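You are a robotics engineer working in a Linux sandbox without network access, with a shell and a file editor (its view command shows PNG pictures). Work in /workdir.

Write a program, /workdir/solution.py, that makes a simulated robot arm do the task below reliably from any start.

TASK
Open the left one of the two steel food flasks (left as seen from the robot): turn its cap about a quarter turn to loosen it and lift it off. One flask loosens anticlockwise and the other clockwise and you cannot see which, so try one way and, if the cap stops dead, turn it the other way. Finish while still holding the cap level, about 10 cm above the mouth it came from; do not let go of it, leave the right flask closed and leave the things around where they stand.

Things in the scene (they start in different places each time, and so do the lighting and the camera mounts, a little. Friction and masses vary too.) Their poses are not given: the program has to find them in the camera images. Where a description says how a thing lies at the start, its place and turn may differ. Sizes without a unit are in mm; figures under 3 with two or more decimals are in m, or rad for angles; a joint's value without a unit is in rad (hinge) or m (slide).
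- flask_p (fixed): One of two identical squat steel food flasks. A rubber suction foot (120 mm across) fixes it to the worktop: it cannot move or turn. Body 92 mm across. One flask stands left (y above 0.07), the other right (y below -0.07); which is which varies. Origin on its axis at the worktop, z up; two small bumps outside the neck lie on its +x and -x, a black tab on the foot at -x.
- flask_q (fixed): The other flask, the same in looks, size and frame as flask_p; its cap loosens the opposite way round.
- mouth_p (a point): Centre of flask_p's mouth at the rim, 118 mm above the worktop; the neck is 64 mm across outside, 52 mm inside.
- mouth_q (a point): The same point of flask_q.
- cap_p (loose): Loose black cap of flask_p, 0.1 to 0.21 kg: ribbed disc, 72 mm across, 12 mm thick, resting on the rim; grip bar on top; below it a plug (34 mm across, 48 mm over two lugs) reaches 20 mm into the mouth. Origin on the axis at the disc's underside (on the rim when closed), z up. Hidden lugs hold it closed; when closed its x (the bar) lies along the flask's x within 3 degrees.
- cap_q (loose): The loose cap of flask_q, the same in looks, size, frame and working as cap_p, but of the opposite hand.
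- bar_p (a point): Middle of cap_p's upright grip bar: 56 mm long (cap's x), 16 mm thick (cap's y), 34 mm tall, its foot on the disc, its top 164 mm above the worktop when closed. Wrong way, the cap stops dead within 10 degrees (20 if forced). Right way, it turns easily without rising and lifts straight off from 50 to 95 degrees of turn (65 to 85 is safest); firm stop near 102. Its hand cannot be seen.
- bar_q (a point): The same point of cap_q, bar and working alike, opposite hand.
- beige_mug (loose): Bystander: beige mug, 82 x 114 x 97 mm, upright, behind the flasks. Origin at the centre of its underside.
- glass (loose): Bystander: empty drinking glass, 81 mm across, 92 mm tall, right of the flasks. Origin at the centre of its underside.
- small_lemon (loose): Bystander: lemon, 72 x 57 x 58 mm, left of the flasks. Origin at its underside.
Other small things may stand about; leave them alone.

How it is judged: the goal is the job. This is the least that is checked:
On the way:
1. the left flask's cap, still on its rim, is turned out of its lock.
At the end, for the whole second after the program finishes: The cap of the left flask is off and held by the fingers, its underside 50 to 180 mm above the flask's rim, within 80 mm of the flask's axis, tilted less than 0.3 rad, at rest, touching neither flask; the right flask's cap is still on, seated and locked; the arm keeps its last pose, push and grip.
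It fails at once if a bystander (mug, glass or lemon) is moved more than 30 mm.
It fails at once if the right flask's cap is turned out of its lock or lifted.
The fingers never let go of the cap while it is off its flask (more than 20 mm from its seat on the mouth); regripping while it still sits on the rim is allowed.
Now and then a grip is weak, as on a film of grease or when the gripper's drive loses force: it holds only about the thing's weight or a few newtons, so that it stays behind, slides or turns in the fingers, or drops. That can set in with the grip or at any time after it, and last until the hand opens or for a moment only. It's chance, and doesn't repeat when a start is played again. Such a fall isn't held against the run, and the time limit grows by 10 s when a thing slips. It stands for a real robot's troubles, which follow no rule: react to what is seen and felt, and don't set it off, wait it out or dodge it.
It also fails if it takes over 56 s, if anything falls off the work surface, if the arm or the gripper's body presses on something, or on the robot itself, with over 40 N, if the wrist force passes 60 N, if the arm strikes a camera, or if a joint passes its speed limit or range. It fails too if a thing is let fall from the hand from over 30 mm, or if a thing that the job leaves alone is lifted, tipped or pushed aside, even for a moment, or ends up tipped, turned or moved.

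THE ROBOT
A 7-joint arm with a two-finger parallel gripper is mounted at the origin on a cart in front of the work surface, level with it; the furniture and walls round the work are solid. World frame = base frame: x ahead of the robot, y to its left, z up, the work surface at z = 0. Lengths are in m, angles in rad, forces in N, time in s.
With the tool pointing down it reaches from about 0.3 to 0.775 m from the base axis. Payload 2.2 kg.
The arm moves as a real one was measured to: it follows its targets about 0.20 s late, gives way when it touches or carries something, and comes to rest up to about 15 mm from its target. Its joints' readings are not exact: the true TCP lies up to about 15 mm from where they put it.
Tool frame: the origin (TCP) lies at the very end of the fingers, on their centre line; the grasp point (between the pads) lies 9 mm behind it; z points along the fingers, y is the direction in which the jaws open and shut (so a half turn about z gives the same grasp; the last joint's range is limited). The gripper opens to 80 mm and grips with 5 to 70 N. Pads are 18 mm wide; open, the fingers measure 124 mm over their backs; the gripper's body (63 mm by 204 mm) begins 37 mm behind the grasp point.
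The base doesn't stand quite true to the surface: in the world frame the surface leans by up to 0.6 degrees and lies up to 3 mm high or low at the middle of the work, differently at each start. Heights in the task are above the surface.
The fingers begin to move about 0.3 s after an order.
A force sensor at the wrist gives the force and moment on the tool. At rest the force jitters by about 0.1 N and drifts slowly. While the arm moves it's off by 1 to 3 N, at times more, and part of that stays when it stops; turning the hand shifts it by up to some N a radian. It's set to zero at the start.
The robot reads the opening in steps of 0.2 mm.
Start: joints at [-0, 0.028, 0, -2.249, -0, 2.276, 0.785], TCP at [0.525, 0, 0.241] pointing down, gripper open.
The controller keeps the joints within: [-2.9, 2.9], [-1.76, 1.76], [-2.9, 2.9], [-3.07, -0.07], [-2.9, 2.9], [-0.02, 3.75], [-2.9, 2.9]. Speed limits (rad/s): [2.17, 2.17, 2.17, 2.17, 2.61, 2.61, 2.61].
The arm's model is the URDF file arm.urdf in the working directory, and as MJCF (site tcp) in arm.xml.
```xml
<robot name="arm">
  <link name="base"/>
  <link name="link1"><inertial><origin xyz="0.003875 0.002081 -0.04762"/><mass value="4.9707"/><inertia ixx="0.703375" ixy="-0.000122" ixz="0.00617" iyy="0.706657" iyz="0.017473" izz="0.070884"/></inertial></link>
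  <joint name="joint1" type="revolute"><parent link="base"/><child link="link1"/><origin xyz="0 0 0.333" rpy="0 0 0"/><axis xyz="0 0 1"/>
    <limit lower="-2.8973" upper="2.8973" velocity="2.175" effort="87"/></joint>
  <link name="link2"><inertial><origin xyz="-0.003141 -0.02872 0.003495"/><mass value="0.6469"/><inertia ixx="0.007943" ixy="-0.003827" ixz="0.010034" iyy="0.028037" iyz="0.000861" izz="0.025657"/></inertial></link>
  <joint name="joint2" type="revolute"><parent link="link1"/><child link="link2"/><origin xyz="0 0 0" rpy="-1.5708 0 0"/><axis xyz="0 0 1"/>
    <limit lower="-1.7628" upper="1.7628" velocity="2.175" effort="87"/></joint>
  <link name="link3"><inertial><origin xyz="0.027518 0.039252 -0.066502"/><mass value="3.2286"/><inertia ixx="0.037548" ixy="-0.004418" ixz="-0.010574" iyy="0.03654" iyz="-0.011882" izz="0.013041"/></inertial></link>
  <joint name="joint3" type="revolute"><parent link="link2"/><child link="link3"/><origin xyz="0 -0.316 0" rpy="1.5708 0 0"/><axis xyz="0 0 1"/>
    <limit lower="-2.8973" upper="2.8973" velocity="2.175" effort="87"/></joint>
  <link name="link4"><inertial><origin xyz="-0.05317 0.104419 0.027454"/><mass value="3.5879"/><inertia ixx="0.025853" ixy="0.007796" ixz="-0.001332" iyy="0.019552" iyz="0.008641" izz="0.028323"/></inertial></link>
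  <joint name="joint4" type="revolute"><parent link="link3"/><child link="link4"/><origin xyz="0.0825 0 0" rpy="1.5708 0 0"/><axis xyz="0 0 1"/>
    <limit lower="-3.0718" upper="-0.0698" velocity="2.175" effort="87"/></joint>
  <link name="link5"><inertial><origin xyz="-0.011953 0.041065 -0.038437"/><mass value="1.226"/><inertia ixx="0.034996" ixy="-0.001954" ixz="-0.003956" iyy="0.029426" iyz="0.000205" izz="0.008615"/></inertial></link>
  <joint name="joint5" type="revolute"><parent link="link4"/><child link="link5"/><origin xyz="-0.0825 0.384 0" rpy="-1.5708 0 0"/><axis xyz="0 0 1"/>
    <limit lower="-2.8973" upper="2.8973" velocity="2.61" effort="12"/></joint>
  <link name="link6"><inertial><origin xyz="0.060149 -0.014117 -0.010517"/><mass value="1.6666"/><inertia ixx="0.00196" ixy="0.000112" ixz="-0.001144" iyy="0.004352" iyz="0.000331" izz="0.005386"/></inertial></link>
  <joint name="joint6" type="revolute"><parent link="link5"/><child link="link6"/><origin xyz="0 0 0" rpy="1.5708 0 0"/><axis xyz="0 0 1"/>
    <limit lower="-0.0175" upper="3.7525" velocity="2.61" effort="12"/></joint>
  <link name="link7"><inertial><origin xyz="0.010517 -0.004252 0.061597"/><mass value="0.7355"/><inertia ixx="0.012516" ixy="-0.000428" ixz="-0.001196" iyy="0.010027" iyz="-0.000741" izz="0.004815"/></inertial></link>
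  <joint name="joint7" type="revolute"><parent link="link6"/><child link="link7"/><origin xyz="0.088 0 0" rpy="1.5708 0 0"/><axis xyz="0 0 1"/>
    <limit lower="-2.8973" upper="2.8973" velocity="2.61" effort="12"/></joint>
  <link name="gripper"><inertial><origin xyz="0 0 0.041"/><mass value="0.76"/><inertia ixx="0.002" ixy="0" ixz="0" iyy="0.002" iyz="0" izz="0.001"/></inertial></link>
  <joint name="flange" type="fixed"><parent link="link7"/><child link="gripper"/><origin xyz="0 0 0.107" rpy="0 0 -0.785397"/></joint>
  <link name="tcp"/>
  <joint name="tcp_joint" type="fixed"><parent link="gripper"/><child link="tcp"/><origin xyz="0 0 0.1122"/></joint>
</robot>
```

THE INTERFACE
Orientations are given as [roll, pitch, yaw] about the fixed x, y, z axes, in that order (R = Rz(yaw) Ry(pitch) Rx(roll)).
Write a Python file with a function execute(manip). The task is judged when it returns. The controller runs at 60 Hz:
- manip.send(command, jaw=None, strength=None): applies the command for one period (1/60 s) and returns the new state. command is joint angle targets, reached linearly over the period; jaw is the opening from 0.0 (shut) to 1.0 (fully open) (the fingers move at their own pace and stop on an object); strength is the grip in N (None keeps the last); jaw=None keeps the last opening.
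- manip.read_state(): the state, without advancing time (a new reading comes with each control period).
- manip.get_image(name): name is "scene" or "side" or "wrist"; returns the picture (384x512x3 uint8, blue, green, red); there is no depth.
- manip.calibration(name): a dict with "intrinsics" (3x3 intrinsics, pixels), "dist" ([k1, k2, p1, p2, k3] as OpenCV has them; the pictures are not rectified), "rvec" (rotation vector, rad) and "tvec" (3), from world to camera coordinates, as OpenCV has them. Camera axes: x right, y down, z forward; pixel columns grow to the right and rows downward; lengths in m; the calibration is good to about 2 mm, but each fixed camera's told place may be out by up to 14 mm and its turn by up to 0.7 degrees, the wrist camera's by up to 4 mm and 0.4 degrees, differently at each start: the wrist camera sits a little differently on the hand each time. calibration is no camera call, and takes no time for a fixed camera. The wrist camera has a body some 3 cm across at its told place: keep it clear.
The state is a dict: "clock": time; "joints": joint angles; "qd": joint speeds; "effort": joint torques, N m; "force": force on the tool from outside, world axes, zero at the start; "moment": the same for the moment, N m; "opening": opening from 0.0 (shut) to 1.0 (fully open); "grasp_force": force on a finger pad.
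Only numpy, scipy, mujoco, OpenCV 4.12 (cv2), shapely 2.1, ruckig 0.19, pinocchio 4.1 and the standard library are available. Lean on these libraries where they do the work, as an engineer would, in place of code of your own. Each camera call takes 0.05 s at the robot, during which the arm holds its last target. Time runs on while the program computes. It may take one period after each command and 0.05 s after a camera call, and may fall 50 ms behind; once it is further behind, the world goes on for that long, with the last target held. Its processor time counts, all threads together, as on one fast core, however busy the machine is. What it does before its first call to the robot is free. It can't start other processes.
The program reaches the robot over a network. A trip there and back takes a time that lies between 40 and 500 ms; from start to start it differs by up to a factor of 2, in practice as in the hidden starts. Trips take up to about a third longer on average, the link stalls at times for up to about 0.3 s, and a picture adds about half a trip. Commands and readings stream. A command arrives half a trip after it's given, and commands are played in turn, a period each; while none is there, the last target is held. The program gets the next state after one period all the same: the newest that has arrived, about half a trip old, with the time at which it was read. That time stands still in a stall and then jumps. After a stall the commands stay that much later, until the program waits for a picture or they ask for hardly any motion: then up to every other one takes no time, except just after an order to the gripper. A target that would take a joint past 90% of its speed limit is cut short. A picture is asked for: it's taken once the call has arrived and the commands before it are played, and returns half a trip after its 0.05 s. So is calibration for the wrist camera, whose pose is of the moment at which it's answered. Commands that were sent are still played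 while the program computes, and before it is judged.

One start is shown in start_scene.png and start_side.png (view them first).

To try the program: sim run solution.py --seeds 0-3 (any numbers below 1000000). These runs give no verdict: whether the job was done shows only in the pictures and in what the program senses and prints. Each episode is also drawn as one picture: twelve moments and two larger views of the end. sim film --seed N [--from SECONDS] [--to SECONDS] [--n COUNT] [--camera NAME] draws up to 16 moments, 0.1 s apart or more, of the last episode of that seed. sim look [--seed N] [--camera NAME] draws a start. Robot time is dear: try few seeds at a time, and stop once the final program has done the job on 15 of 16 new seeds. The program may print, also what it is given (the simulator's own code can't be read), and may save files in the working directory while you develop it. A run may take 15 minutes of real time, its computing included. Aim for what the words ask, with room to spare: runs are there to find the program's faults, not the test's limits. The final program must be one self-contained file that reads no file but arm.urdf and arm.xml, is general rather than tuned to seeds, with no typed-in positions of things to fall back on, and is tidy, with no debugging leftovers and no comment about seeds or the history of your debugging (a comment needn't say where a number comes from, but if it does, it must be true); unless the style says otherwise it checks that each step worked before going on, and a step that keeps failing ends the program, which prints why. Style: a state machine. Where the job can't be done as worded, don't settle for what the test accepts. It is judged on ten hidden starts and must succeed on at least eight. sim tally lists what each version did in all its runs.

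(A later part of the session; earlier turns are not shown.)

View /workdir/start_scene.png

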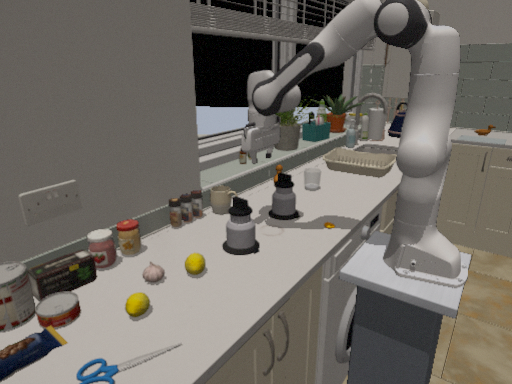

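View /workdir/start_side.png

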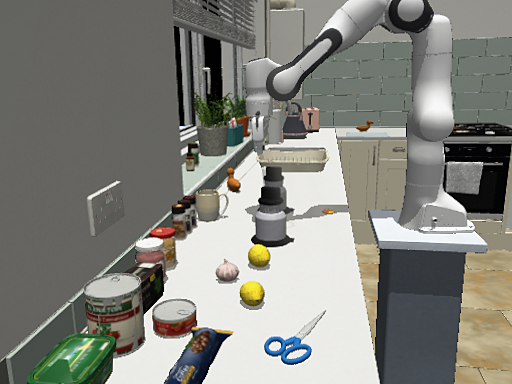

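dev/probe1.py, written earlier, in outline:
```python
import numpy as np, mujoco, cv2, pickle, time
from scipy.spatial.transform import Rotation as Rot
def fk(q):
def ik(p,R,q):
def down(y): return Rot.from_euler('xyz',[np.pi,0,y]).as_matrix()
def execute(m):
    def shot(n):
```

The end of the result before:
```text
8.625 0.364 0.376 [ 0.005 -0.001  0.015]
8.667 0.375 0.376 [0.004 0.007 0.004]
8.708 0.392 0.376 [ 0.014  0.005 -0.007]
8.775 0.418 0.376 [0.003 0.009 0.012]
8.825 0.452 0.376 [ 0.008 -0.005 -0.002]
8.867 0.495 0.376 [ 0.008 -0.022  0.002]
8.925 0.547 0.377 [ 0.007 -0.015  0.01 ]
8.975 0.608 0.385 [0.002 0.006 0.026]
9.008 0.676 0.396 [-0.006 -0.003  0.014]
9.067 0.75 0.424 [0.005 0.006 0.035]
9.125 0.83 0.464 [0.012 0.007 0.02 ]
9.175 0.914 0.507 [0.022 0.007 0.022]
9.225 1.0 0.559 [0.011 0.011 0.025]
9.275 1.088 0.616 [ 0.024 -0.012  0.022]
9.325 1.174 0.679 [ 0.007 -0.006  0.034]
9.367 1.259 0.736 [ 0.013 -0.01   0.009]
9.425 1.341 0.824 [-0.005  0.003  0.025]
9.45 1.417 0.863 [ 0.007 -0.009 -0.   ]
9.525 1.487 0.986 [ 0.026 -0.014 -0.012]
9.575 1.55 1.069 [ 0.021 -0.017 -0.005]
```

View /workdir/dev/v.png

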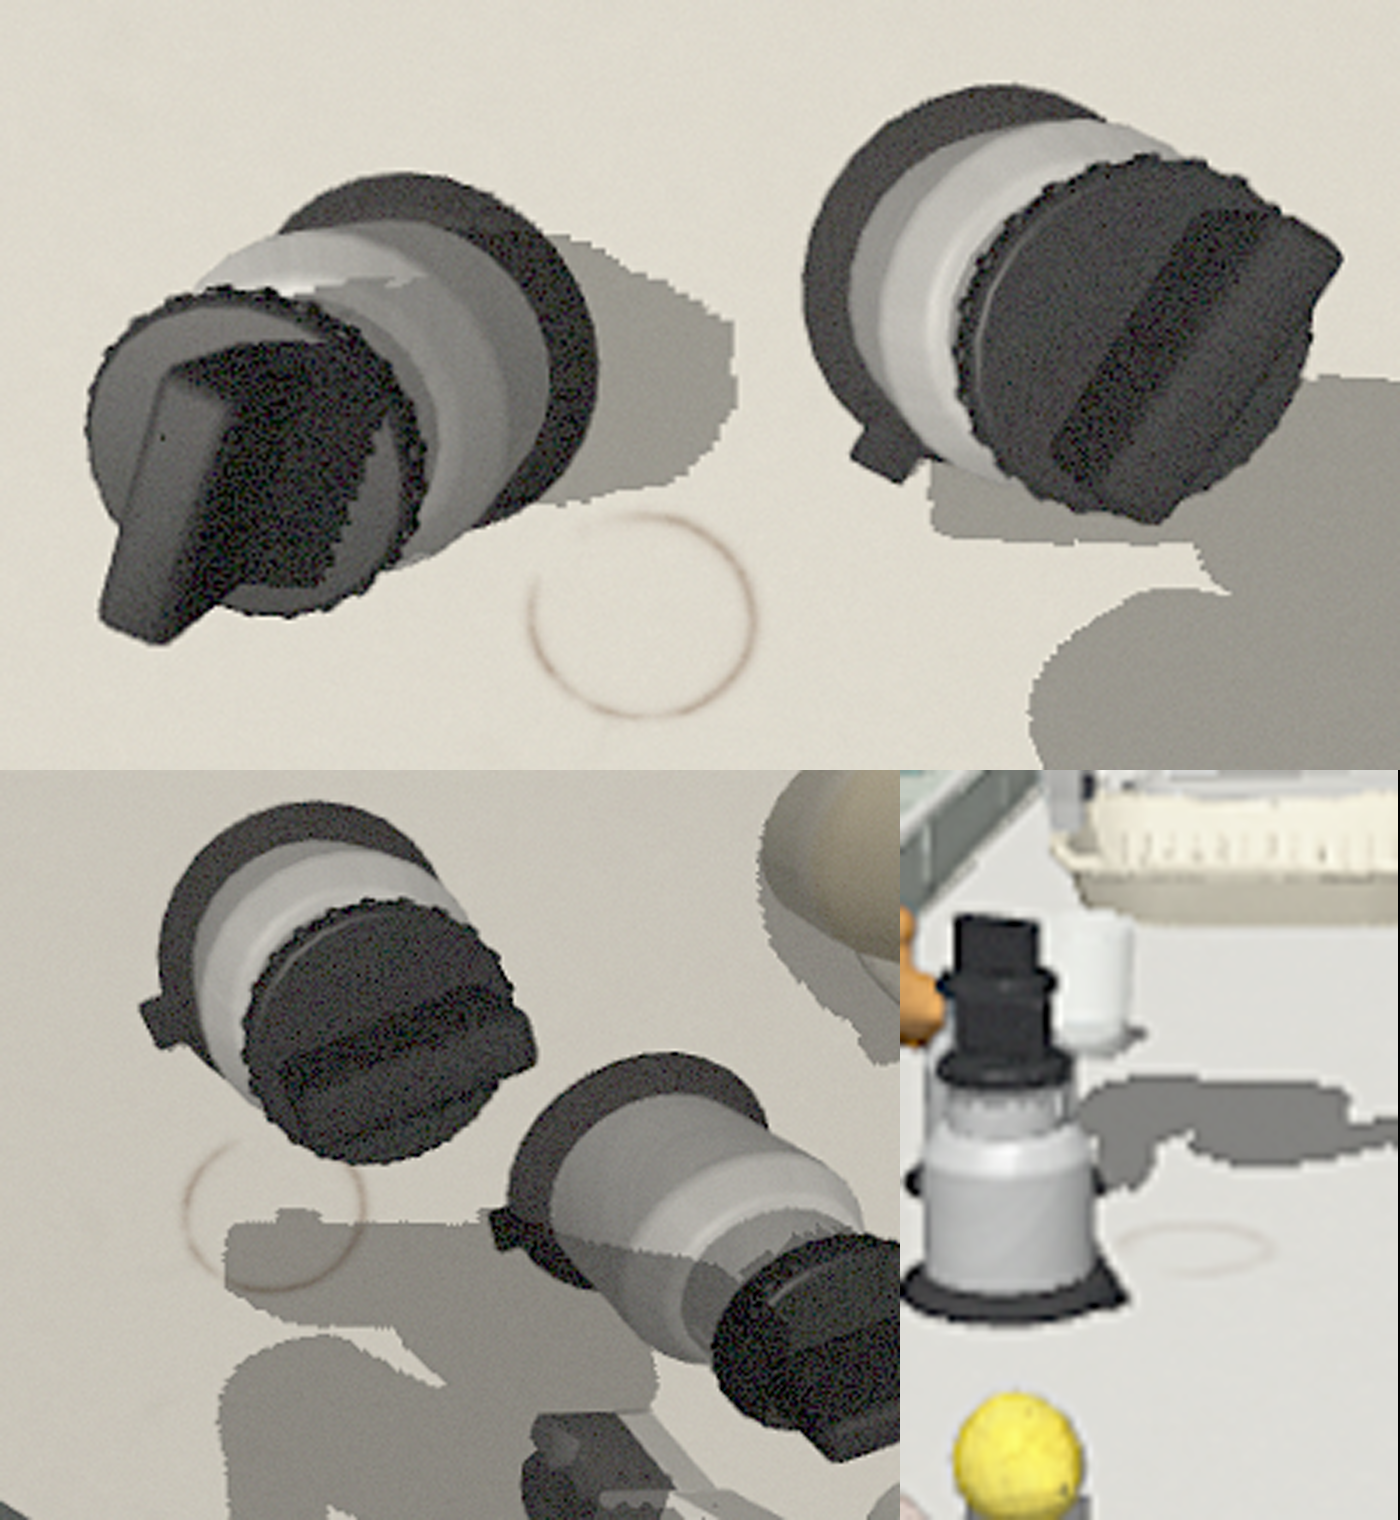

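```bash
cd /workdir; cat > solution.py <<'EOF'
"""Open the left food flask and hold its cap level above the mouth.

A state machine.  The wrist camera finds the flask by fitting the outlines of its
black parts; the wrist moment tells which way the cap turns; the jaw opening and
the camera tell whether the cap is still properly in the fingers.
"""
import itertools
from dataclasses import dataclass

import cv2
import mujoco
import numpy as np
from scipy.ndimage import map_coordinates
from scipy.optimize import least_squares
from scipy.spatial import ConvexHull
from scipy.spatial.transform import Rotation

RATE = 60
UP = np.array([0.0, 0.0, 1.0])

# The flask and its cap; heights are from the rim unless said otherwise.
RIM_HEIGHT = 0.118          # above the worktop
FOOT_RADIUS = 0.060
DISC_RADIUS = 0.036
DISC_TOP = 0.012
BAR_TOP = 0.046
BAR_THICKNESS = 0.016
LEFT_OF = 0.05              # the left flask is seen at a greater y than this

# The hand.
JAW_SPAN = 0.080


# --------------------------------------------------------------------------- vision

def cylinder(radius, low, high):
    angles = np.linspace(0, 2 * np.pi, 40, endpoint=False)
    return np.array([[radius * np.cos(a), radius * np.sin(a), z]
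                     for z in (low, high) for a in angles])


def box(xs, ys, zs):
    return np.array(list(itertools.product(xs, ys, zs)), float)


# Convex parts in the frame of the seated cap.
PARTS = {
    "bar": box((-0.0275, 0.0275), (-0.0075, 0.0075), (DISC_TOP, BAR_TOP - 0.0005)),
    "disc": cylinder(DISC_RADIUS - 0.0005, 0.001, DISC_TOP - 0.001),
    "body": cylinder(0.046, 0.01 - RIM_HEIGHT, 0.085 - RIM_HEIGHT),
    "foot": cylinder(FOOT_RADIUS, -RIM_HEIGHT, 0.003 - RIM_HEIGHT),
    "tab": box((-0.072, -0.055), (-0.008, 0.008), (0.002 - RIM_HEIGHT, 0.006 - RIM_HEIGHT)),
}
CAP = ("bar", "disc")
FLASK = CAP + ("body", "foot")


def axes_of(pose):
    """A pose is [x, y, z, lean about x, lean about y, yaw]."""
    return Rotation.from_euler("zxy", [pose[5], pose[3], pose[4]]).as_matrix()


def placed(points, pose):
    return points @ axes_of(pose).T + pose[:3]


@dataclass
class View:
    """An undistorted wrist picture and the poses of camera and hand when it was taken."""
    shade: np.ndarray       # logarithm of the brightness
    intrinsics: np.ndarray
    camera_pos: np.ndarray
    camera_axes: np.ndarray
    hand_pos: np.ndarray
    hand_axes: np.ndarray
    gap: float

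    @classmethod
    def of(cls, image, calibration, hand_pos, hand_axes, gap):
        intrinsics = np.asarray(calibration["intrinsics"], float)
        image = cv2.undistort(image, intrinsics, np.asarray(calibration["dist"], float))
        grey = cv2.GaussianBlur(image.astype(np.float32).mean(axis=2), (0, 0), 0.8)
        axes = cv2.Rodrigues(np.asarray(calibration["rvec"], float))[0].T
        return cls(np.log(grey + 25.0), intrinsics, -axes @ np.ravel(calibration["tvec"]),
                   axes, hand_pos, hand_axes, gap)

    def project(self, points, mount=(0.0, 0.0)):
        """Pixels of world points; mount is the camera's shift in the hand's x and y."""
        local = (points - self.camera_pos - self.hand_axes[:, :2] @ mount) @ self.camera_axes
        depth = np.maximum(local[..., 2:], 1e-3)
        return local[..., :2] / depth * np.diag(self.intrinsics)[:2] + self.intrinsics[:2, 2]

    def sample(self, pixels):
        return map_coordinates(self.shade, [pixels[..., 1], pixels[..., 0]],
                               order=1, mode="nearest")

    def shows(self, pixels, border=4):
        height, width = self.shade.shape
        return np.all((pixels > border) & (pixels < [width - border, height - border]), axis=-1)

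    def hand_hulls(self, mount):
        """What the fingers and the gripper's body hide, with a margin."""
        half = self.gap / 2
        solids = [box((-0.013, 0.013), (side * (half - 0.003), side * (half + 0.026)),
                      (-0.047, 0.003)) for side in (-1, 1)]
        solids.append(box((-0.034, 0.034), (-0.1, 0.1), (-0.06, -0.044)))
        return [ConvexHull(self.project(s @ self.hand_axes.T + self.hand_pos, mount))
                for s in solids]


def covered(hull, pixels, margin=1.5):
    return (pixels @ hull.equations[:, :2].T + hull.equations[:, 2]).max(axis=1) < margin


def outline(view, pose, parts, mount, step=2.5):
    """Visible outline of the black parts: model points, their pixels and outward normals."""
    hulls = {name: ConvexHull(view.project(placed(PARTS[name], pose), mount)) for name in parts}
    hand = view.hand_hulls(mount)
    found = []
    for name, hull in hulls.items():
        if name == "body":
            continue
        first, second = hull.simplices.T
        lengths = np.linalg.norm(hull.points[second] - hull.points[first], axis=1)
        ends = np.cumsum(lengths)
        along = np.arange(step / 2, ends[-1], step)
        edge = np.searchsorted(ends, along)
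        share = ((ends[edge] - along) / lengths[edge])[:, None]
        points = PARTS[name][first[edge]] * share + PARTS[name][second[edge]] * (1 - share)
        pixels = view.project(placed(points, pose), mount)
        visible = view.shows(pixels)
        hiding = [h for other, h in hulls.items()
                  if other != name and (name not in CAP or other in CAP)]
        for other in hiding + hand:
            visible &= ~covered(other, pixels)
        found.append((points[visible], pixels[visible], hull.equations[edge[visible], :2]))
    return [np.concatenate(column) for column in zip(*found)]


def contrast(view, pixels, normals, reach=2.0):
    return view.sample(pixels + reach * normals) - view.sample(pixels - reach * normals)


def nearest_edges(view, pixels, normals, reach):
    """The dark-to-bright step along each normal, and whether there is a clear one."""
    offsets = np.arange(-reach, reach + 0.1, 0.25)
    rays = pixels[:, None] + offsets[:, None] * normals[:, None]
    steps = contrast(view, rays, normals[:, None], 1.0)
    best = np.argmax(steps * np.exp(-0.5 * (offsets / (1.5 * reach)) ** 2), axis=1)
    rows = np.arange(len(pixels))
    clear = (steps[rows, best] > 0.15) & (best > 0) & (best < len(offsets) - 1)
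    return rays[rows, best], clear


@dataclass
class Fit:
    pose: np.ndarray
    mount: np.ndarray
    support: float          # share of the visible outline that lies on an edge


def fit(views, pose, parts, mount, slack, mount_slack=1e-5, reaches=(10, 6, 4, 3)):
    """Fit the outlines to the views; slack says how far each number may be from its guess."""
    guess = np.r_[pose, mount]
    scale = np.r_[slack, mount_slack, mount_slack]
    estimate = guess
    for reach in reaches:
        matches, total = [], 0
        for view in views:
            points, pixels, normals = outline(view, estimate[:6], parts, estimate[6:])
            edges, clear = nearest_edges(view, pixels, normals, reach)
            matches.append((view, points[clear], edges[clear], normals[clear]))
            total += len(points)

        def misfit(u):
            x = guess + u * scale
            return np.concatenate([np.sum((v.project(placed(p, x[:6]), x[6:]) - e) * n, axis=1)
                                   for v, p, e, n in matches] + [u])

        result = least_squares(misfit, (estimate - guess) / scale, loss="cauchy",
                               f_scale=reach / 3, x_scale="jac", max_nfev=8)
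        estimate = guess + result.x * scale
    on_edge = np.sum(np.abs(result.fun[:-len(guess)]) < 1.5)
    return Fit(estimate[:6], estimate[6:], on_edge / max(total, 60))


def best_yaw(views, pose, parts, mount, yaws):
    """The pose turned to the yaw at which its outline lies best on edges."""
    def score(candidate):
        total = 0.0
        for view in views:
            _, pixels, normals = outline(view, candidate, parts, mount)
            total += np.sum(np.minimum(contrast(view, pixels, normals), 0.7) - 0.3)
        return total

    return max((np.r_[pose[:5], yaw] for yaw in yaws), key=score)


def left_flask_candidates(view, count=3):
    """Places left of the robot where a dark foot and a dark disc above it show best."""
    xs, ys = np.arange(0.3, 0.78, 0.004), np.arange(LEFT_OF, 0.4, 0.004)
    centres = np.stack(np.meshgrid(xs, ys, [0.0]), axis=-1).reshape(-1, 1, 3)
    angles = np.linspace(0, 2 * np.pi, 20, endpoint=False)
    ring = np.c_[np.cos(angles), np.sin(angles), 0 * angles]
    score = 0.0
    for radius, height in ((FOOT_RADIUS, 0.002), (DISC_RADIUS, RIM_HEIGHT + DISC_TOP / 2)):
        inner, outer = (view.project(centres + height * UP + (radius + d) * ring)
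                        for d in (-0.005, 0.005))
        steps = np.clip(view.sample(outer) - view.sample(inner), -0.7, 0.7)
        score = score + np.mean(steps * view.shows(outer), axis=1)
    centres = centres[:, 0]
    for _ in range(count):
        best = centres[np.argmax(score)]
        yield np.r_[best + RIM_HEIGHT * UP, 0.0, 0.0, 0.0]
        score[np.linalg.norm(centres - best, axis=1) < 0.03] = -np.inf


def find_left_flask(view):
    """Rough pose of the left flask's cap from one view of the worktop."""
    mount = np.zeros(2)
    slack = [0.01, 0.01, 0.005, 0.01, 0.01, 1e-3]
    round_parts = ("disc", "body", "foot")
    best = max((fit([view], pose, round_parts, mount, slack, reaches=(6, 3))
                for pose in left_flask_candidates(view)), key=lambda f: f.support)
    parts = FLASK + ("tab",)
    pose = best_yaw([view], best.pose, parts, mount, np.radians(np.arange(-180, 180, 4)))
    return fit([view], pose, parts, mount, slack[:5] + [0.1], reaches=(4, 3))
EOF
cat > dev/viz.py <<'EOF'
import sys; sys.path.insert(0,'/workdir'); sys.path.insert(0,'/workdir/dev')
import numpy as np, cv2, pickle, glob, time
import solution as S
from probe1 import fk
np.set_printoptions(precision=4,suppress=True,linewidth=170)
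def mk(im,c,s):
    p,R=fk(s['joints']); return S.View.of(im,c,p,R,s['opening']*.08)
def draw(v,pose,parts,mount,size=220,k=2,hand=True):
    g=np.clip(np.exp(v.shade)-25,0,255); g=(255*(g/255)**.6).astype(np.uint8)
    g=cv2.cvtColor(cv2.resize(g,None,fx=k,fy=k,interpolation=cv2.INTER_CUBIC),cv2.COLOR_GRAY2BGR)
    _,px,_=S.outline(v,pose,parts,mount)
    for p in px: cv2.circle(g,tuple(np.round((p+.5)*k-.5).astype(int)),1,(0,0,255),-1)
    for h in v.hand_hulls(mount): cv2.polylines(g,[(h.points[h.vertices]*k).astype(np.int32)],True,(0,200,0))
    c=px.mean(0) if len(px) else np.array([256,192]); x=int(np.clip(c[0]-size/2,0,512-size))*k; y=int(np.clip(c[1]-size/2,0,384-size))*k
    return g[y:y+size*k,x:x+size*k]
EOF
cat > dev/a3.py <<'EOF'
from viz import *
rows=[]
for f in sorted(glob.glob('dev/data/p1_*')):
    log,shots=pickle.load(open(f,'rb'))
    V=[mk(*x[1:4]) for x in shots[3:]]
    t=time.process_time(); F=S.find_left_flask(V[0]); print(F,time.process_time()-t)
    t=time.process_time(); G=S.fit(V[1:],F.pose,S.FLASK,F.mount,[.01,.01,.01,.02,.02,.1],.004); print(G,time.process_time()-t)
    print(S.fit(V[1:],F.pose,S.CAP,F.mount,[.01,.01,.01,.002,.002,.1],.004))
    rows.append(np.hstack([draw(V[0],F.pose,S.FLASK+('tab',),F.mount)]+[draw(v,G.pose,S.FLASK+('tab',),G.mount) for v in V[1:]]))
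cv2.imwrite('dev/v.png',np.vstack(rows))
EOF
OMP_NUM_THREADS=1 python3 dev/a3.py
```

View /workdir/dev/v.png

```text
Fit(pose=array([ 0.4373,  0.0866,  0.1262, -0.0046, -0.0892, -0.4279]), mount=array([-0.,  0.]), support=np.float64(0.44696969696969696)) 0.549418671
Fit(pose=array([ 0.4399,  0.09  ,  0.1313, -0.0029, -0.0791, -0.4739]), mount=array([ 0.0054, -0.0036]), support=np.float64(0.09369024856596558)) 0.10600256299999988
Fit(pose=array([ 0.4374,  0.0865,  0.1292, -0.0046, -0.0892, -0.4268]), mount=array([-0.0139,  0.0095]), support=np.float64(0.059907834101382486))
Fit(pose=array([ 0.5491,  0.1145,  0.1249, -0.0049, -0.0225, -0.5037]), mount=array([0., 0.]), support=np.float64(0.9423076923076923)) 0.44601805100000025
Fit(pose=array([ 0.551 ,  0.1176,  0.1233, -0.003 , -0.0222, -0.4623]), mount=array([ 0.0041, -0.0011]), support=np.float64(0.9522058823529411)) 0.08718424600000008
Fit(pose=array([ 0.5505,  0.1175,  0.1241, -0.0052, -0.0223, -0.4624]), mount=array([ 0.0035, -0.0008]), support=np.float64(0.9629629629629629))
Fit(pose=array([ 0.5638,  0.2162,  0.126 ,  0.0097, -0.0144, -0.1094]), mount=array([0., 0.]), support=np.float64(0.9473684210526315)) 0.4196749950000003
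Fit(pose=array([ 0.5642,  0.2151,  0.1246,  0.0062, -0.0138, -0.1397]), mount=array([0.0024, 0.0029]), support=np.float64(0.9397363465160076)) 0.12226202100000005
Fit(pose=array([ 0.5637,  0.215 ,  0.1252,  0.0099,  0.0052, -0.1335]), mount=array([0.0019, 0.0029]), support=np.float64(0.9375))
```

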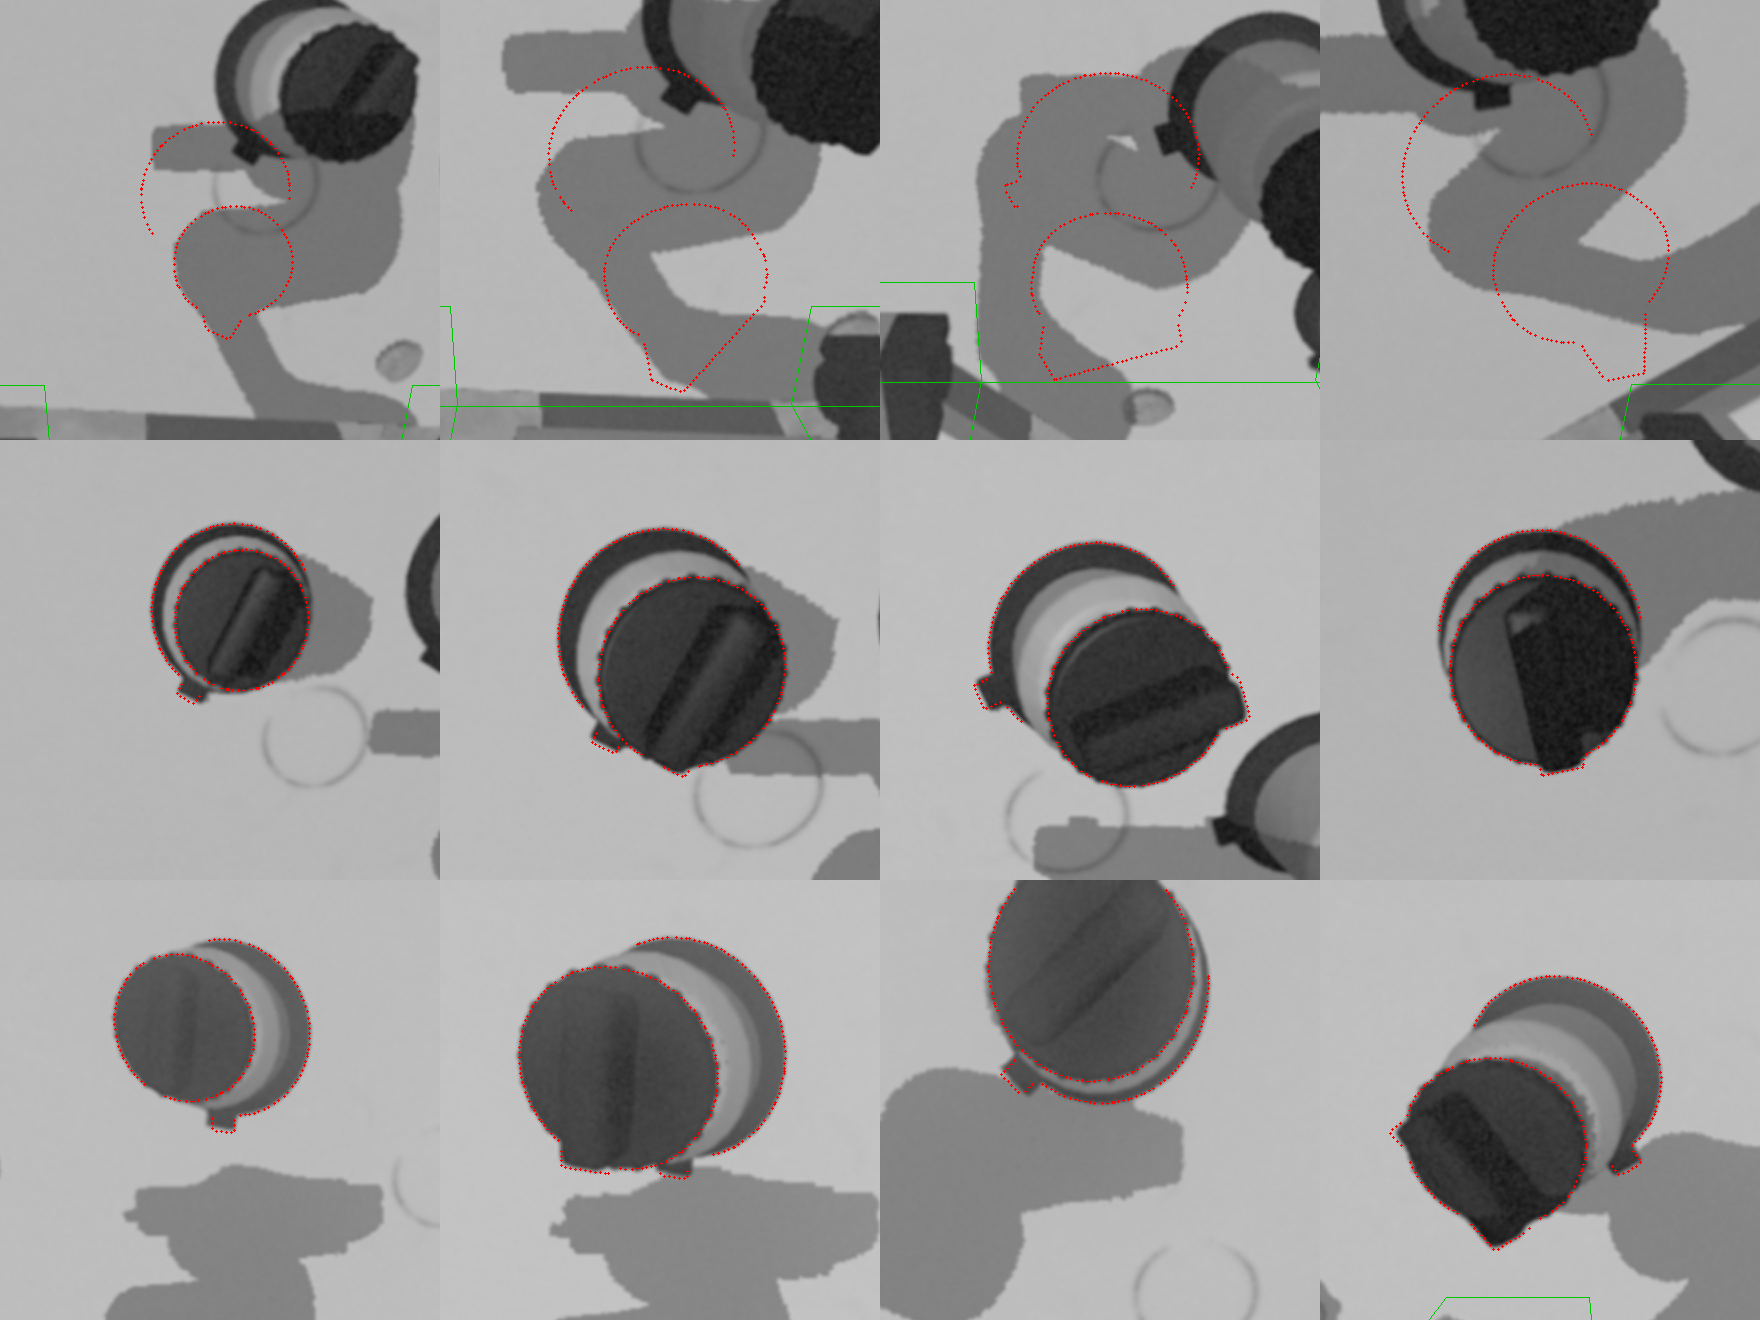

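```bash
cd /workdir; python3 - <<'EOF'
s=open('solution.py').read()
a=s.index('LEFT_OF ='); b=s.index('# ----')
s=s[:a]+'''
# The hand and how it holds the cap.
JAW_SPAN = 0.080
APPROACH_GAP = 0.048
GRIP_FORCE = 60.0
HOVER_HEIGHT = BAR_TOP + 0.028      # of the fingertips
GRIP_HEIGHT = DISC_TOP + 0.007
WRIST_RANGE = 2.84                  # of the last joint, with a margin

# The job.
SURVEY_POINTS = ((0.51, 0.0, 0.38), (0.56, 0.05, 0.44), (0.47, -0.05, 0.44))
OPEN_TURN = np.radians(75)
FREE_TURN = np.radians(62)          # the least turn at which lifting is tried
PAST_STOP = np.radians(26)          # a cap that turns this far is going the right way
BLOCKING_MOMENT = 0.45
TRIAL_LIFT = 0.014                  # the plug is still in the mouth
HOLD_LIFT = 0.100
MIN_SUPPORT = 0.6
MAX_VISITS = 5


'''+s[b:]
s=s.replace('''    "bar": box((-0.0275, 0.0275), (-0.0075, 0.0075), (DISC_TOP, BAR_TOP - 0.0005)),
''','''    "bar": np.r_[box((-0.0275, 0.0275), (-0.0075, 0.0075), (DISC_TOP, BAR_TOP - 0.003)),
                 box((-0.025, 0.025), (-0.005, 0.005), (BAR_TOP,))],
''')
s=s.replace('''    "tab": box((-0.072, -0.055), (-0.008, 0.008), (0.002 - RIM_HEIGHT, 0.006 - RIM_HEIGHT)),
''','')
s=s[:s.index('def left_flask_candidates')]+'''def flask_candidates(view, count=4):
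    """Places within reach where a dark foot and a dark disc above it show best."""
    xs, ys = np.arange(0.32, 0.76, 0.005), np.arange(-0.36, 0.36, 0.005)
    centres = np.stack(np.meshgrid(xs, ys, [0.0]), axis=-1).reshape(-1, 3)
    angles = np.linspace(0, 2 * np.pi, 16, endpoint=False)
    ring = np.c_[np.cos(angles), np.sin(angles), np.zeros_like(angles)]
    score = np.zeros(len(centres))
    for radius, height in ((FOOT_RADIUS, 0.002), (DISC_RADIUS, RIM_HEIGHT + DISC_TOP / 2)):
        inner, outer = (view.project(centres[:, None] + height * UP + (radius + d) * ring)
                        for d in (-0.006, 0.006))
        steps = np.clip(view.sample(outer) - view.sample(inner), -0.7, 0.7)
        score += np.mean(steps * view.shows(outer), axis=1)
    for _ in range(count):
        best = centres[np.argmax(score)]
        yield np.r_[best + RIM_HEIGHT * UP, 0.0, 0.0, 0.0]
        score[np.linalg.norm(centres - best, axis=1) < 0.04] = -np.inf


def find_flasks(view):
    """Rough poses of the caps of up to two flasks, the left one first."""
    slack = [0.01, 0.01, 0.005, 0.005, 0.005, 1e-3]
    fits = [fit([view], pose, ("disc", "body", "foot"), np.zeros(2), slack, reaches=(6, 3))
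            for pose in flask_candidates(view)]
    poses = []
    for found in sorted(fits, key=lambda f: -f.support):
        apart = all(np.linalg.norm(found.pose[:2] - p[:2]) > 0.11 for p in poses)
        if found.support > MIN_SUPPORT and apart:
            poses.append(found.pose)
    return sorted(poses[:2], key=lambda p: -p[1])


# --------------------------------------------------------------------------- motion

FINGERS_DOWN = np.diag([1.0, -1.0, -1.0])


def shifted(pose, rise=0.0, turn=0.0):
    """The pose moved along and about its own upright axis."""
    return pose + np.r_[rise * axes_of(pose)[:, 2], 0.0, 0.0, turn]


def with_yaw(pose, yaw):
    return np.r_[pose[:5], yaw]


def nearest(angle, to, period):
    return angle + period * np.round((to - angle) / period)


class Arm:
    """Moves the hand between poses.  A hand with the pose of a cap points down along its axis."""

    MOVING = [0, 1, 3, 4, 5, 6]     # the third joint stays put, which makes the posture unique

    def __init__(self, manip):
        self.manip = manip
        self.model = mujoco.MjModel.from_xml_path("arm.xml")
        self.data = mujoco.MjData(self.model)
        self.state = manip.read_state()
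        self.joints = np.array(self.state["joints"], float)
        self.trim = np.zeros(7)     # added to the joint targets against friction and sag
        self.target = np.zeros(6)
        self.target = self.pose()

    def forward(self, joints):
        self.data.qpos[:] = joints
        mujoco.mj_kinematics(self.model, self.data)
        return self.data.site_xpos[0].copy(), self.data.site_xmat[0].reshape(3, 3).copy()

    def inverse(self, pose):
        goal_axes = axes_of(pose) @ FINGERS_DOWN
        joints, jacobian = self.joints.copy(), np.zeros((6, 7))
        joints[6] -= pose[5] - self.target[5]
        for _ in range(30):
            pos, axes = self.forward(joints)
            error = np.r_[pose[:3] - pos, Rotation.from_matrix(goal_axes @ axes.T).as_rotvec()]
            if np.abs(error).max() < 2e-5:
                return joints
            mujoco.mj_comPos(self.model, self.data)
            mujoco.mj_jacSite(self.model, self.data, jacobian[:3], jacobian[3:], 0)
            joints[self.MOVING] += np.linalg.solve(jacobian[:, self.MOVING], error)
        raise Abort(f"the point {pose[:3].round(3)} is out of reach")

    def pose(self):
        """The hand's pose as the joints read it."""
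        pos, axes = self.forward(self.state["joints"])
        yaw, *lean = Rotation.from_matrix(axes @ FINGERS_DOWN).as_euler("zxy")
        return np.r_[pos, lean, nearest(yaw, self.target[5], 2 * np.pi)]

    @property
    def gap(self):
        return self.state["opening"] * JAW_SPAN

    @property
    def force(self):
        return np.array(self.state["force"])

    def step(self, pose=None, **gripper):
        if pose is not None:
            self.joints, self.target = self.inverse(pose), pose
        self.state = self.manip.send(self.joints + self.trim, **gripper)

    def wait(self, seconds, alarm=None):
        """Hold still.  Like move, it returns what the alarm reports, or None."""
        for _ in range(round(seconds * RATE)):
            self.step()
            if alarm and (report := alarm()):
                return report
        return None

    def move(self, goal, speed=0.2, alarm=None):
        """Go straight to the goal and come to rest, unless the alarm stops the move."""
        start = self.target
        seconds = 0.3 + max(np.linalg.norm(goal[:3] - start[:3]) / speed,
                            abs(goal[5] - start[5]) / 1.3)
        for u in np.linspace(0, 1, round(seconds * RATE) + 1)[1:]:
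            self.step(start + (goal - start) * u * u * (3 - 2 * u))
            if alarm and (report := alarm()):
                return report
        return self.rest(alarm)

    def rest(self, alarm=None):
        report = self.wait(0.35, alarm)
        for _ in range(RATE):
            if report or np.abs(self.state["qd"]).max() < 0.015:
                break
            report = self.wait(1 / RATE, alarm)
        return report

    def settle(self, tolerance, alarm=None):
        """Trim the joint targets until the readings put the hand on its target."""
        for _ in range(3):
            error = self.pose() - self.target
            if np.linalg.norm(error[:3]) < tolerance and np.abs(error[3:]).max() < 8 * tolerance:
                break
            change = self.joints - self.state["joints"]
            self.trim = np.clip(self.trim + change, -0.04, 0.04)
            if report := self.rest(alarm):
                return report
        return None

    def set_jaws(self, gap, force=GRIP_FORCE):
        """Order the jaws to a gap and wait until they have stopped."""
        self.step(jaw=gap / JAW_SPAN, strength=force)
        self.wait(0.5)
        for _ in range(15):
            before = self.gap
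            self.wait(0.15)
            if abs(self.gap - before) < 0.0005:
                break

    def look(self):
        image = self.manip.get_image("wrist")
        calibration = self.manip.calibration("wrist")
        self.step()
        return View.of(image, calibration, *self.forward(self.state["joints"]), self.gap)


# --------------------------------------------------------------------------- the job

class Abort(Exception):
    """The job cannot go on."""


class Job:
    """Each state is a method that does one step, checks it and returns the next state."""

    def __init__(self, manip):
        self.arm = Arm(manip)
        self.visits = Counter()
        self.mount = np.zeros(2)    # the wrist camera's shift from its told place
        self.seat = None            # pose of the closed cap
        self.cap = None             # pose of the cap when it was last seen or felt
        self.gripped_at = None      # the hand's target with the cap in it and on the rim
        self.direction = 1          # the way to turn: 1 is anticlockwise

    def run(self):
        state = self.survey
        while state:
            self.visits[state] += 1
            if self.visits[state] > MAX_VISITS:
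                raise Abort(f"the step '{state.__name__}' keeps failing")
            state = state()

    def say(self, text):
        print(f"{self.arm.state['clock']:5.1f} s  {text}")

    # Checks

    def grip_fault(self):
        if self.arm.gap < BAR_THICKNESS - 0.004:
            return "empty"
        if self.arm.gap > BAR_THICKNESS + 0.003:
            return "spread"
        if self.arm.state["grasp_force"] < GRIP_FORCE / 4:
            return "weak"
        return None

    def contact_alarm(self, limit):
        before = self.arm.force
        return lambda: "contact" if np.linalg.norm(self.arm.force - before) > limit else None

    def see_held_cap(self):
        """Fit the cap between the fingers; also returns how far it has slid down in them."""
        view = self.arm.look()
        hand = self.arm.pose()
        slack = [0.002, 0.002, 0.01, 0.03, 0.03, 0.03]
        found = max((fit([view], shifted(hand, -GRIP_HEIGHT - slid), CAP, self.mount, slack,
                         reaches=(8, 4)) for slid in (0.0, 0.007, 0.014, 0.021)),
                    key=lambda f: f.support)
        return found, hand[2] - found.pose[2] - GRIP_HEIGHT

    def turned(self, pose):
        return pose[5] - self.seat[5]

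    # States

    def survey(self):
        """Find both flasks from above and choose the left one."""
        for point in SURVEY_POINTS:
            self.arm.move(np.r_[point, 0.0, 0.0, 0.0])
            flasks = find_flasks(self.arm.look())
            if len(flasks) == 2:
                self.cap = flasks[0]
                self.say(f"flasks at {flasks[0][:2].round(3)} and {flasks[1][:2].round(3)}")
                return self.measure
        raise Abort("the two flasks cannot be found")

    def measure(self):
        """Turn the camera round the cap to find its pose and the camera's own shift."""
        hover = shifted(np.r_[self.cap[:3], 0.0, 0.0, 0.0], HOVER_HEIGHT + 0.012)
        views = []
        for yaw in (0.9, 0.0, -0.9):
            self.arm.move(with_yaw(hover, yaw))
            views.append(self.arm.look())
        slack = [0.01, 0.01, 0.01, 0.02, 0.02, 0.1]
        found = fit(views, self.cap, ROUND_PARTS, self.mount, slack, 0.004, reaches=(14, 8, 4))
        pose = best_yaw(views, found.pose, found.mount, np.radians(np.arange(-90, 90, 4)))
        found = fit(views, pose, FLASK, found.mount, slack, 0.004, reaches=(5, 3))
        self.say(f"cap at {found.pose.round(3)}, outline {found.support:.0%} found")
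        if found.support < MIN_SUPPORT:
            return self.survey
        self.mount = found.mount
        # Of the two grasps, take the one that leaves the wrist room to turn either way.
        mid_wrist_yaw = self.arm.target[5] + self.arm.joints[6]
        self.seat = self.cap = with_yaw(found.pose, nearest(found.pose[5], mid_wrist_yaw, np.pi))
        return self.approach

    def approach(self):
        """Lower the part-open fingers on either side of the bar."""
        arm = self.arm
        arm.step(jaw=APPROACH_GAP / JAW_SPAN)
        arm.move(shifted(self.cap, HOVER_HEIGHT))
        alarm = self.contact_alarm(7.0)
        report = (arm.move(shifted(self.cap, GRIP_HEIGHT), speed=0.05, alarm=alarm)
                  or arm.settle(0.0015, alarm))
        if report:
            self.say("the fingers touched something on the way down")
            return self.release
        return self.grip

    def grip(self):
        self.arm.set_jaws(0.0)
        fault = self.grip_fault()
        self.say(f"grip {fault or 'good'}, gap {1000 * self.arm.gap:.1f} mm")
        return self.release if fault else self.turn

    def turn(self):
        """Turn the cap, slowly as long as it may stop dead."""
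        arm, way = self.arm, self.direction
        moment_before = arm.state["moment"][2]

        def alarm():
            moment = arm.state["moment"][2]
            blocked = -way * moment > BLOCKING_MOMENT
            return "blocked" if blocked else self.grip_fault()

        goal = self.seat[5] + way * OPEN_TURN
        report = None
        while not report and way * (goal - arm.target[5]) > 0 and -way * arm.joints[6] < WRIST_RANGE:
            rate = 0.8 if way * self.turned(arm.pose()) > np.radians(14) else 0.3
            arm.step(shifted(arm.target, turn=way * rate / RATE))
            report = alarm()
        report = report or arm.rest(alarm)
        if report:
            arm.move(with_yaw(arm.target, arm.pose()[5] - way * 0.03))
        self.cap = with_yaw(self.cap, arm.pose()[5])
        angle = way * self.turned(self.cap)
        self.say(f"turned {np.degrees(way * angle):.0f} degrees: {report or 'free'}")
        if report == "blocked" and angle < PAST_STOP:
            self.direction = -way
            return self.turn
        if self.grip_fault() or angle < FREE_TURN:
            return self.release
        self.gripped_at = arm.target
        return self.lift

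    def lift(self):
        """Lift a little, see that the cap comes along, then lift it to its height."""
        snagged = self.contact_alarm(18.0)
        for rise, speed in ((TRIAL_LIFT, 0.03), (HOLD_LIFT, 0.08)):
            report = self.arm.move(shifted(self.gripped_at, rise), speed,
                                   lambda: self.grip_fault() or snagged())
            if not report:
                found, slid = self.see_held_cap()
                self.say(f"lifted {rise} {found} slid {slid:.4f} {self.arm.pose().round(4)}")
                if found.support < MIN_SUPPORT or slid > 0.008:
                    report = "sliding"
            if report:
                self.say(f"lift stopped: {report}")
                return self.put_back
        return None

    def put_back(self):
        if self.grip_fault() != "empty":
            self.arm.move(self.gripped_at, 0.06, self.contact_alarm(8.0))
        return self.release

    def release(self):
        arm = self.arm
        arm.set_jaws(APPROACH_GAP)
        arm.move(shifted(self.cap, HOVER_HEIGHT), 0.08)
        return self.find_again

    def find_again(self):
        views = [self.arm.look()]
        pose = best_yaw(views, self.cap, self.mount, self.cap[5] + np.radians(np.arange(-88, 90, 4)))
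        found = fit(views, pose, CAP, self.mount, [0.003, 0.003, 0.005, 0.02, 0.02, 0.1])
        self.say(f"{found}")
        if found.support < MIN_SUPPORT:
            raise Abort("cap lost")
        self.cap = found.pose
        return self.approach


def execute(manip):
    try:
        Job(manip).run()
        print("done: the cap is held above the left flask")
    except Abort as reason:
        print(f"stopped: {reason}")
'''
s=s.replace('import itertools\n','import itertools\nfrom collections import Counter\n')
s=s.replace('FLASK = CAP + ("body", "foot")\n','FLASK = ("bar", "disc", "body", "foot")\nROUND_PARTS = ("disc", "body", "foot")\n').replace('pose, ("disc", "body", "foot"), np','pose, ROUND_PARTS, np')
s=s.replace('def best_yaw(views, pose, parts, mount, yaws)','def best_yaw(views, pose, mount, yaws)').replace('outline(view, candidate, parts, mount)','outline(view, candidate, CAP, mount)')
open('solution.py','w').write(s)
EOF
cat > dev/wrap.txt <<'EOF'

_execute = execute
def execute(manip):
    import pickle, time, traceback
    np.set_printoptions(precision=4, suppress=True, linewidth=200)
    log=[]; fits=[]
    class P:
        def __getattr__(s,n): return getattr(manip,n)
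        def send(s,c,**k):
            k=INJECT(log,k)
            r=manip.send(c,**k); log.append((np.array(c),k,r)); return r
    global fit
    f0=fit
    def fit(views,pose,parts,*a,**k):
        r=f0(views,pose,parts,*a,**k)
        for v in views:
            if not any(v is w for w in V): V.append(v)
        fits.append(([[v is w for w in V].index(True) for v in views],parts,vars(r),log[-1][2]['clock'])); return r
    V=[]
    try: _execute(P())
    except Exception: print(traceback.format_exc())
    name='dev/data/r_%d.pkl'%(time.time()*1000%1e9); print(name)
    pickle.dump((log,[vars(v) for v in V],fits),open(name,'wb'))
def INJECT(log,k): return k
EOF
cat > dev/run.sh <<'EOF'
cd /workdir; cat solution.py dev/wrap.txt $2 > dev/logged.py; sim run dev/logged.py --seeds $1
EOF
cat > dev/a3.py <<'EOF'
from viz import *
for f in sorted(glob.glob('dev/data/p1_*')):
    log,shots=pickle.load(open(f,'rb'))
    V=[mk(*x[1:4]) for x in shots[2:]]
    t=time.process_time(); print(S.find_flasks(V[0]),S.find_flasks(V[1]),time.process_time()-t)
EOF
python3 dev/a3.py; bash dev/run.sh 0-1
```

```text
[array([ 0.5398,  0.0302,  0.1273,  0.0039, -0.0135,  0.    ]), array([ 0.4818, -0.1556,  0.1233,  0.0004, -0.0172,  0.    ])] [array([ 0.5366,  0.0305,  0.1274, -0.002 , -0.0169, -0.    ]), array([ 0.4779, -0.1571,  0.1206,  0.0032, -0.0245,  0.    ])] 0.46878456300000004
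[array([ 0.5524,  0.1158,  0.1215,  0.0004, -0.0207, -0.    ]), array([ 0.5772, -0.0706,  0.1238, -0.0152, -0.0211, -0.    ])] [array([ 0.5491,  0.1144,  0.1253, -0.0041, -0.0204, -0.    ]), array([ 0.5739, -0.0739,  0.1218, -0.0057, -0.0266, -0.    ])] 0.5270482900000002
[array([ 0.5661,  0.2187,  0.1207, -0.0015, -0.0155,  0.    ]), array([ 0.5434, -0.0903,  0.1248, -0.0145, -0.0078, -0.    ])] [array([ 0.5638,  0.2161,  0.1264,  0.0106, -0.0132,  0.    ]), array([ 0.5398, -0.0911,  0.1246, -0.0075, -0.0108,  0.    ])] 0.4232872689999998
seed 0: ran (20.22 s, 0.37 s of it while the program computed)
  peaks (forces smoothed over 0.04 s; joint_speed as a share of its limit): {'wrist_N': 5.1, 'joint_speed': 0.49}
  printed:
      1.7 s  flasks at [0.541 0.029] and [ 0.483 -0.157]
      7.8 s  cap at [ 0.541  0.032  0.127  0.    -0.016 -0.484], outline 92% found
     12.3 s  grip good, gap 15.6 mm
     15.3 s  turned 76 degrees: free
     16.8 s  lifted 0.014 Fit(pose=array([ 0.5428,  0.034 ,  0.133 ,  0.0222, -0.0222,  0.8489]), mount=array([ 0.0032, -0.001 ]), support=np.float64(0.8837209302325582)) slid -0.0032 [ 0.5428  0.0344  0.1488  0.0015 -0.0224  0.8388]
     18.8 s  lifted 0.1 Fit(pose=array([ 0.5421,  0.0342,  0.219 ,  0.0262, -0.0411,  0.8498]), mount=array([ 0.0032, -0.001 ]), support=np.float64(0.8837209302325582)) slid -0.0026 [ 0.5418  0.0347  0.2354  0.0023 -0.0351  0.8396]
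    done: the cap is held above the left flask
    dev/data/r_218045118.pkl
seed 1: ran (22.85 s, 0.42 s of it while the program computed)
  peaks (forces smoothed over 0.04 s; joint_speed as a share of its limit): {'wrist_N': 7.54, 'joint_speed': 0.49}
  printed:
      1.6 s  flasks at [0.569 0.216] and [ 0.545 -0.092]
      8.2 s  cap at [ 0.561  0.219  0.124 -0.001 -0.01  -0.163], outline 92% found
     13.1 s  grip good, gap 15.6 mm
     14.5 s  turned 5 degrees: blocked
     17.9 s  turned -73 degrees: free
     19.4 s  lifted 0.014 Fit(pose=array([ 0.5606,  0.2187,  0.1299, -0.0009, -0.0157, -1.4462]), mount=array([0.0025, 0.0026]), support=np.float64(0.8505747126436781)) slid -0.0045 [ 0.5604  0.2188  0.1444  0.0015 -0.0104 -1.4479]
     21.4 s  lifted 0.1 Fit(pose=array([ 0.5625,  0.2195,  0.2171,  0.0065, -0.0349, -1.448 ]), mount=array([0.0025, 0.0026]), support=np.float64(0.8160919540229885)) slid -0.0036 [ 0.562   0.219   0.2325  0.0065 -0.0254 -1.4489]
    done: the cap is held above the left flask
    dev/data/r_218048597.pkl
seed 0 drawn, picture: /workdir/pics/film_5_0.png
seed 1 drawn, picture: /workdir/pics/film_5_1.png
2 run
```

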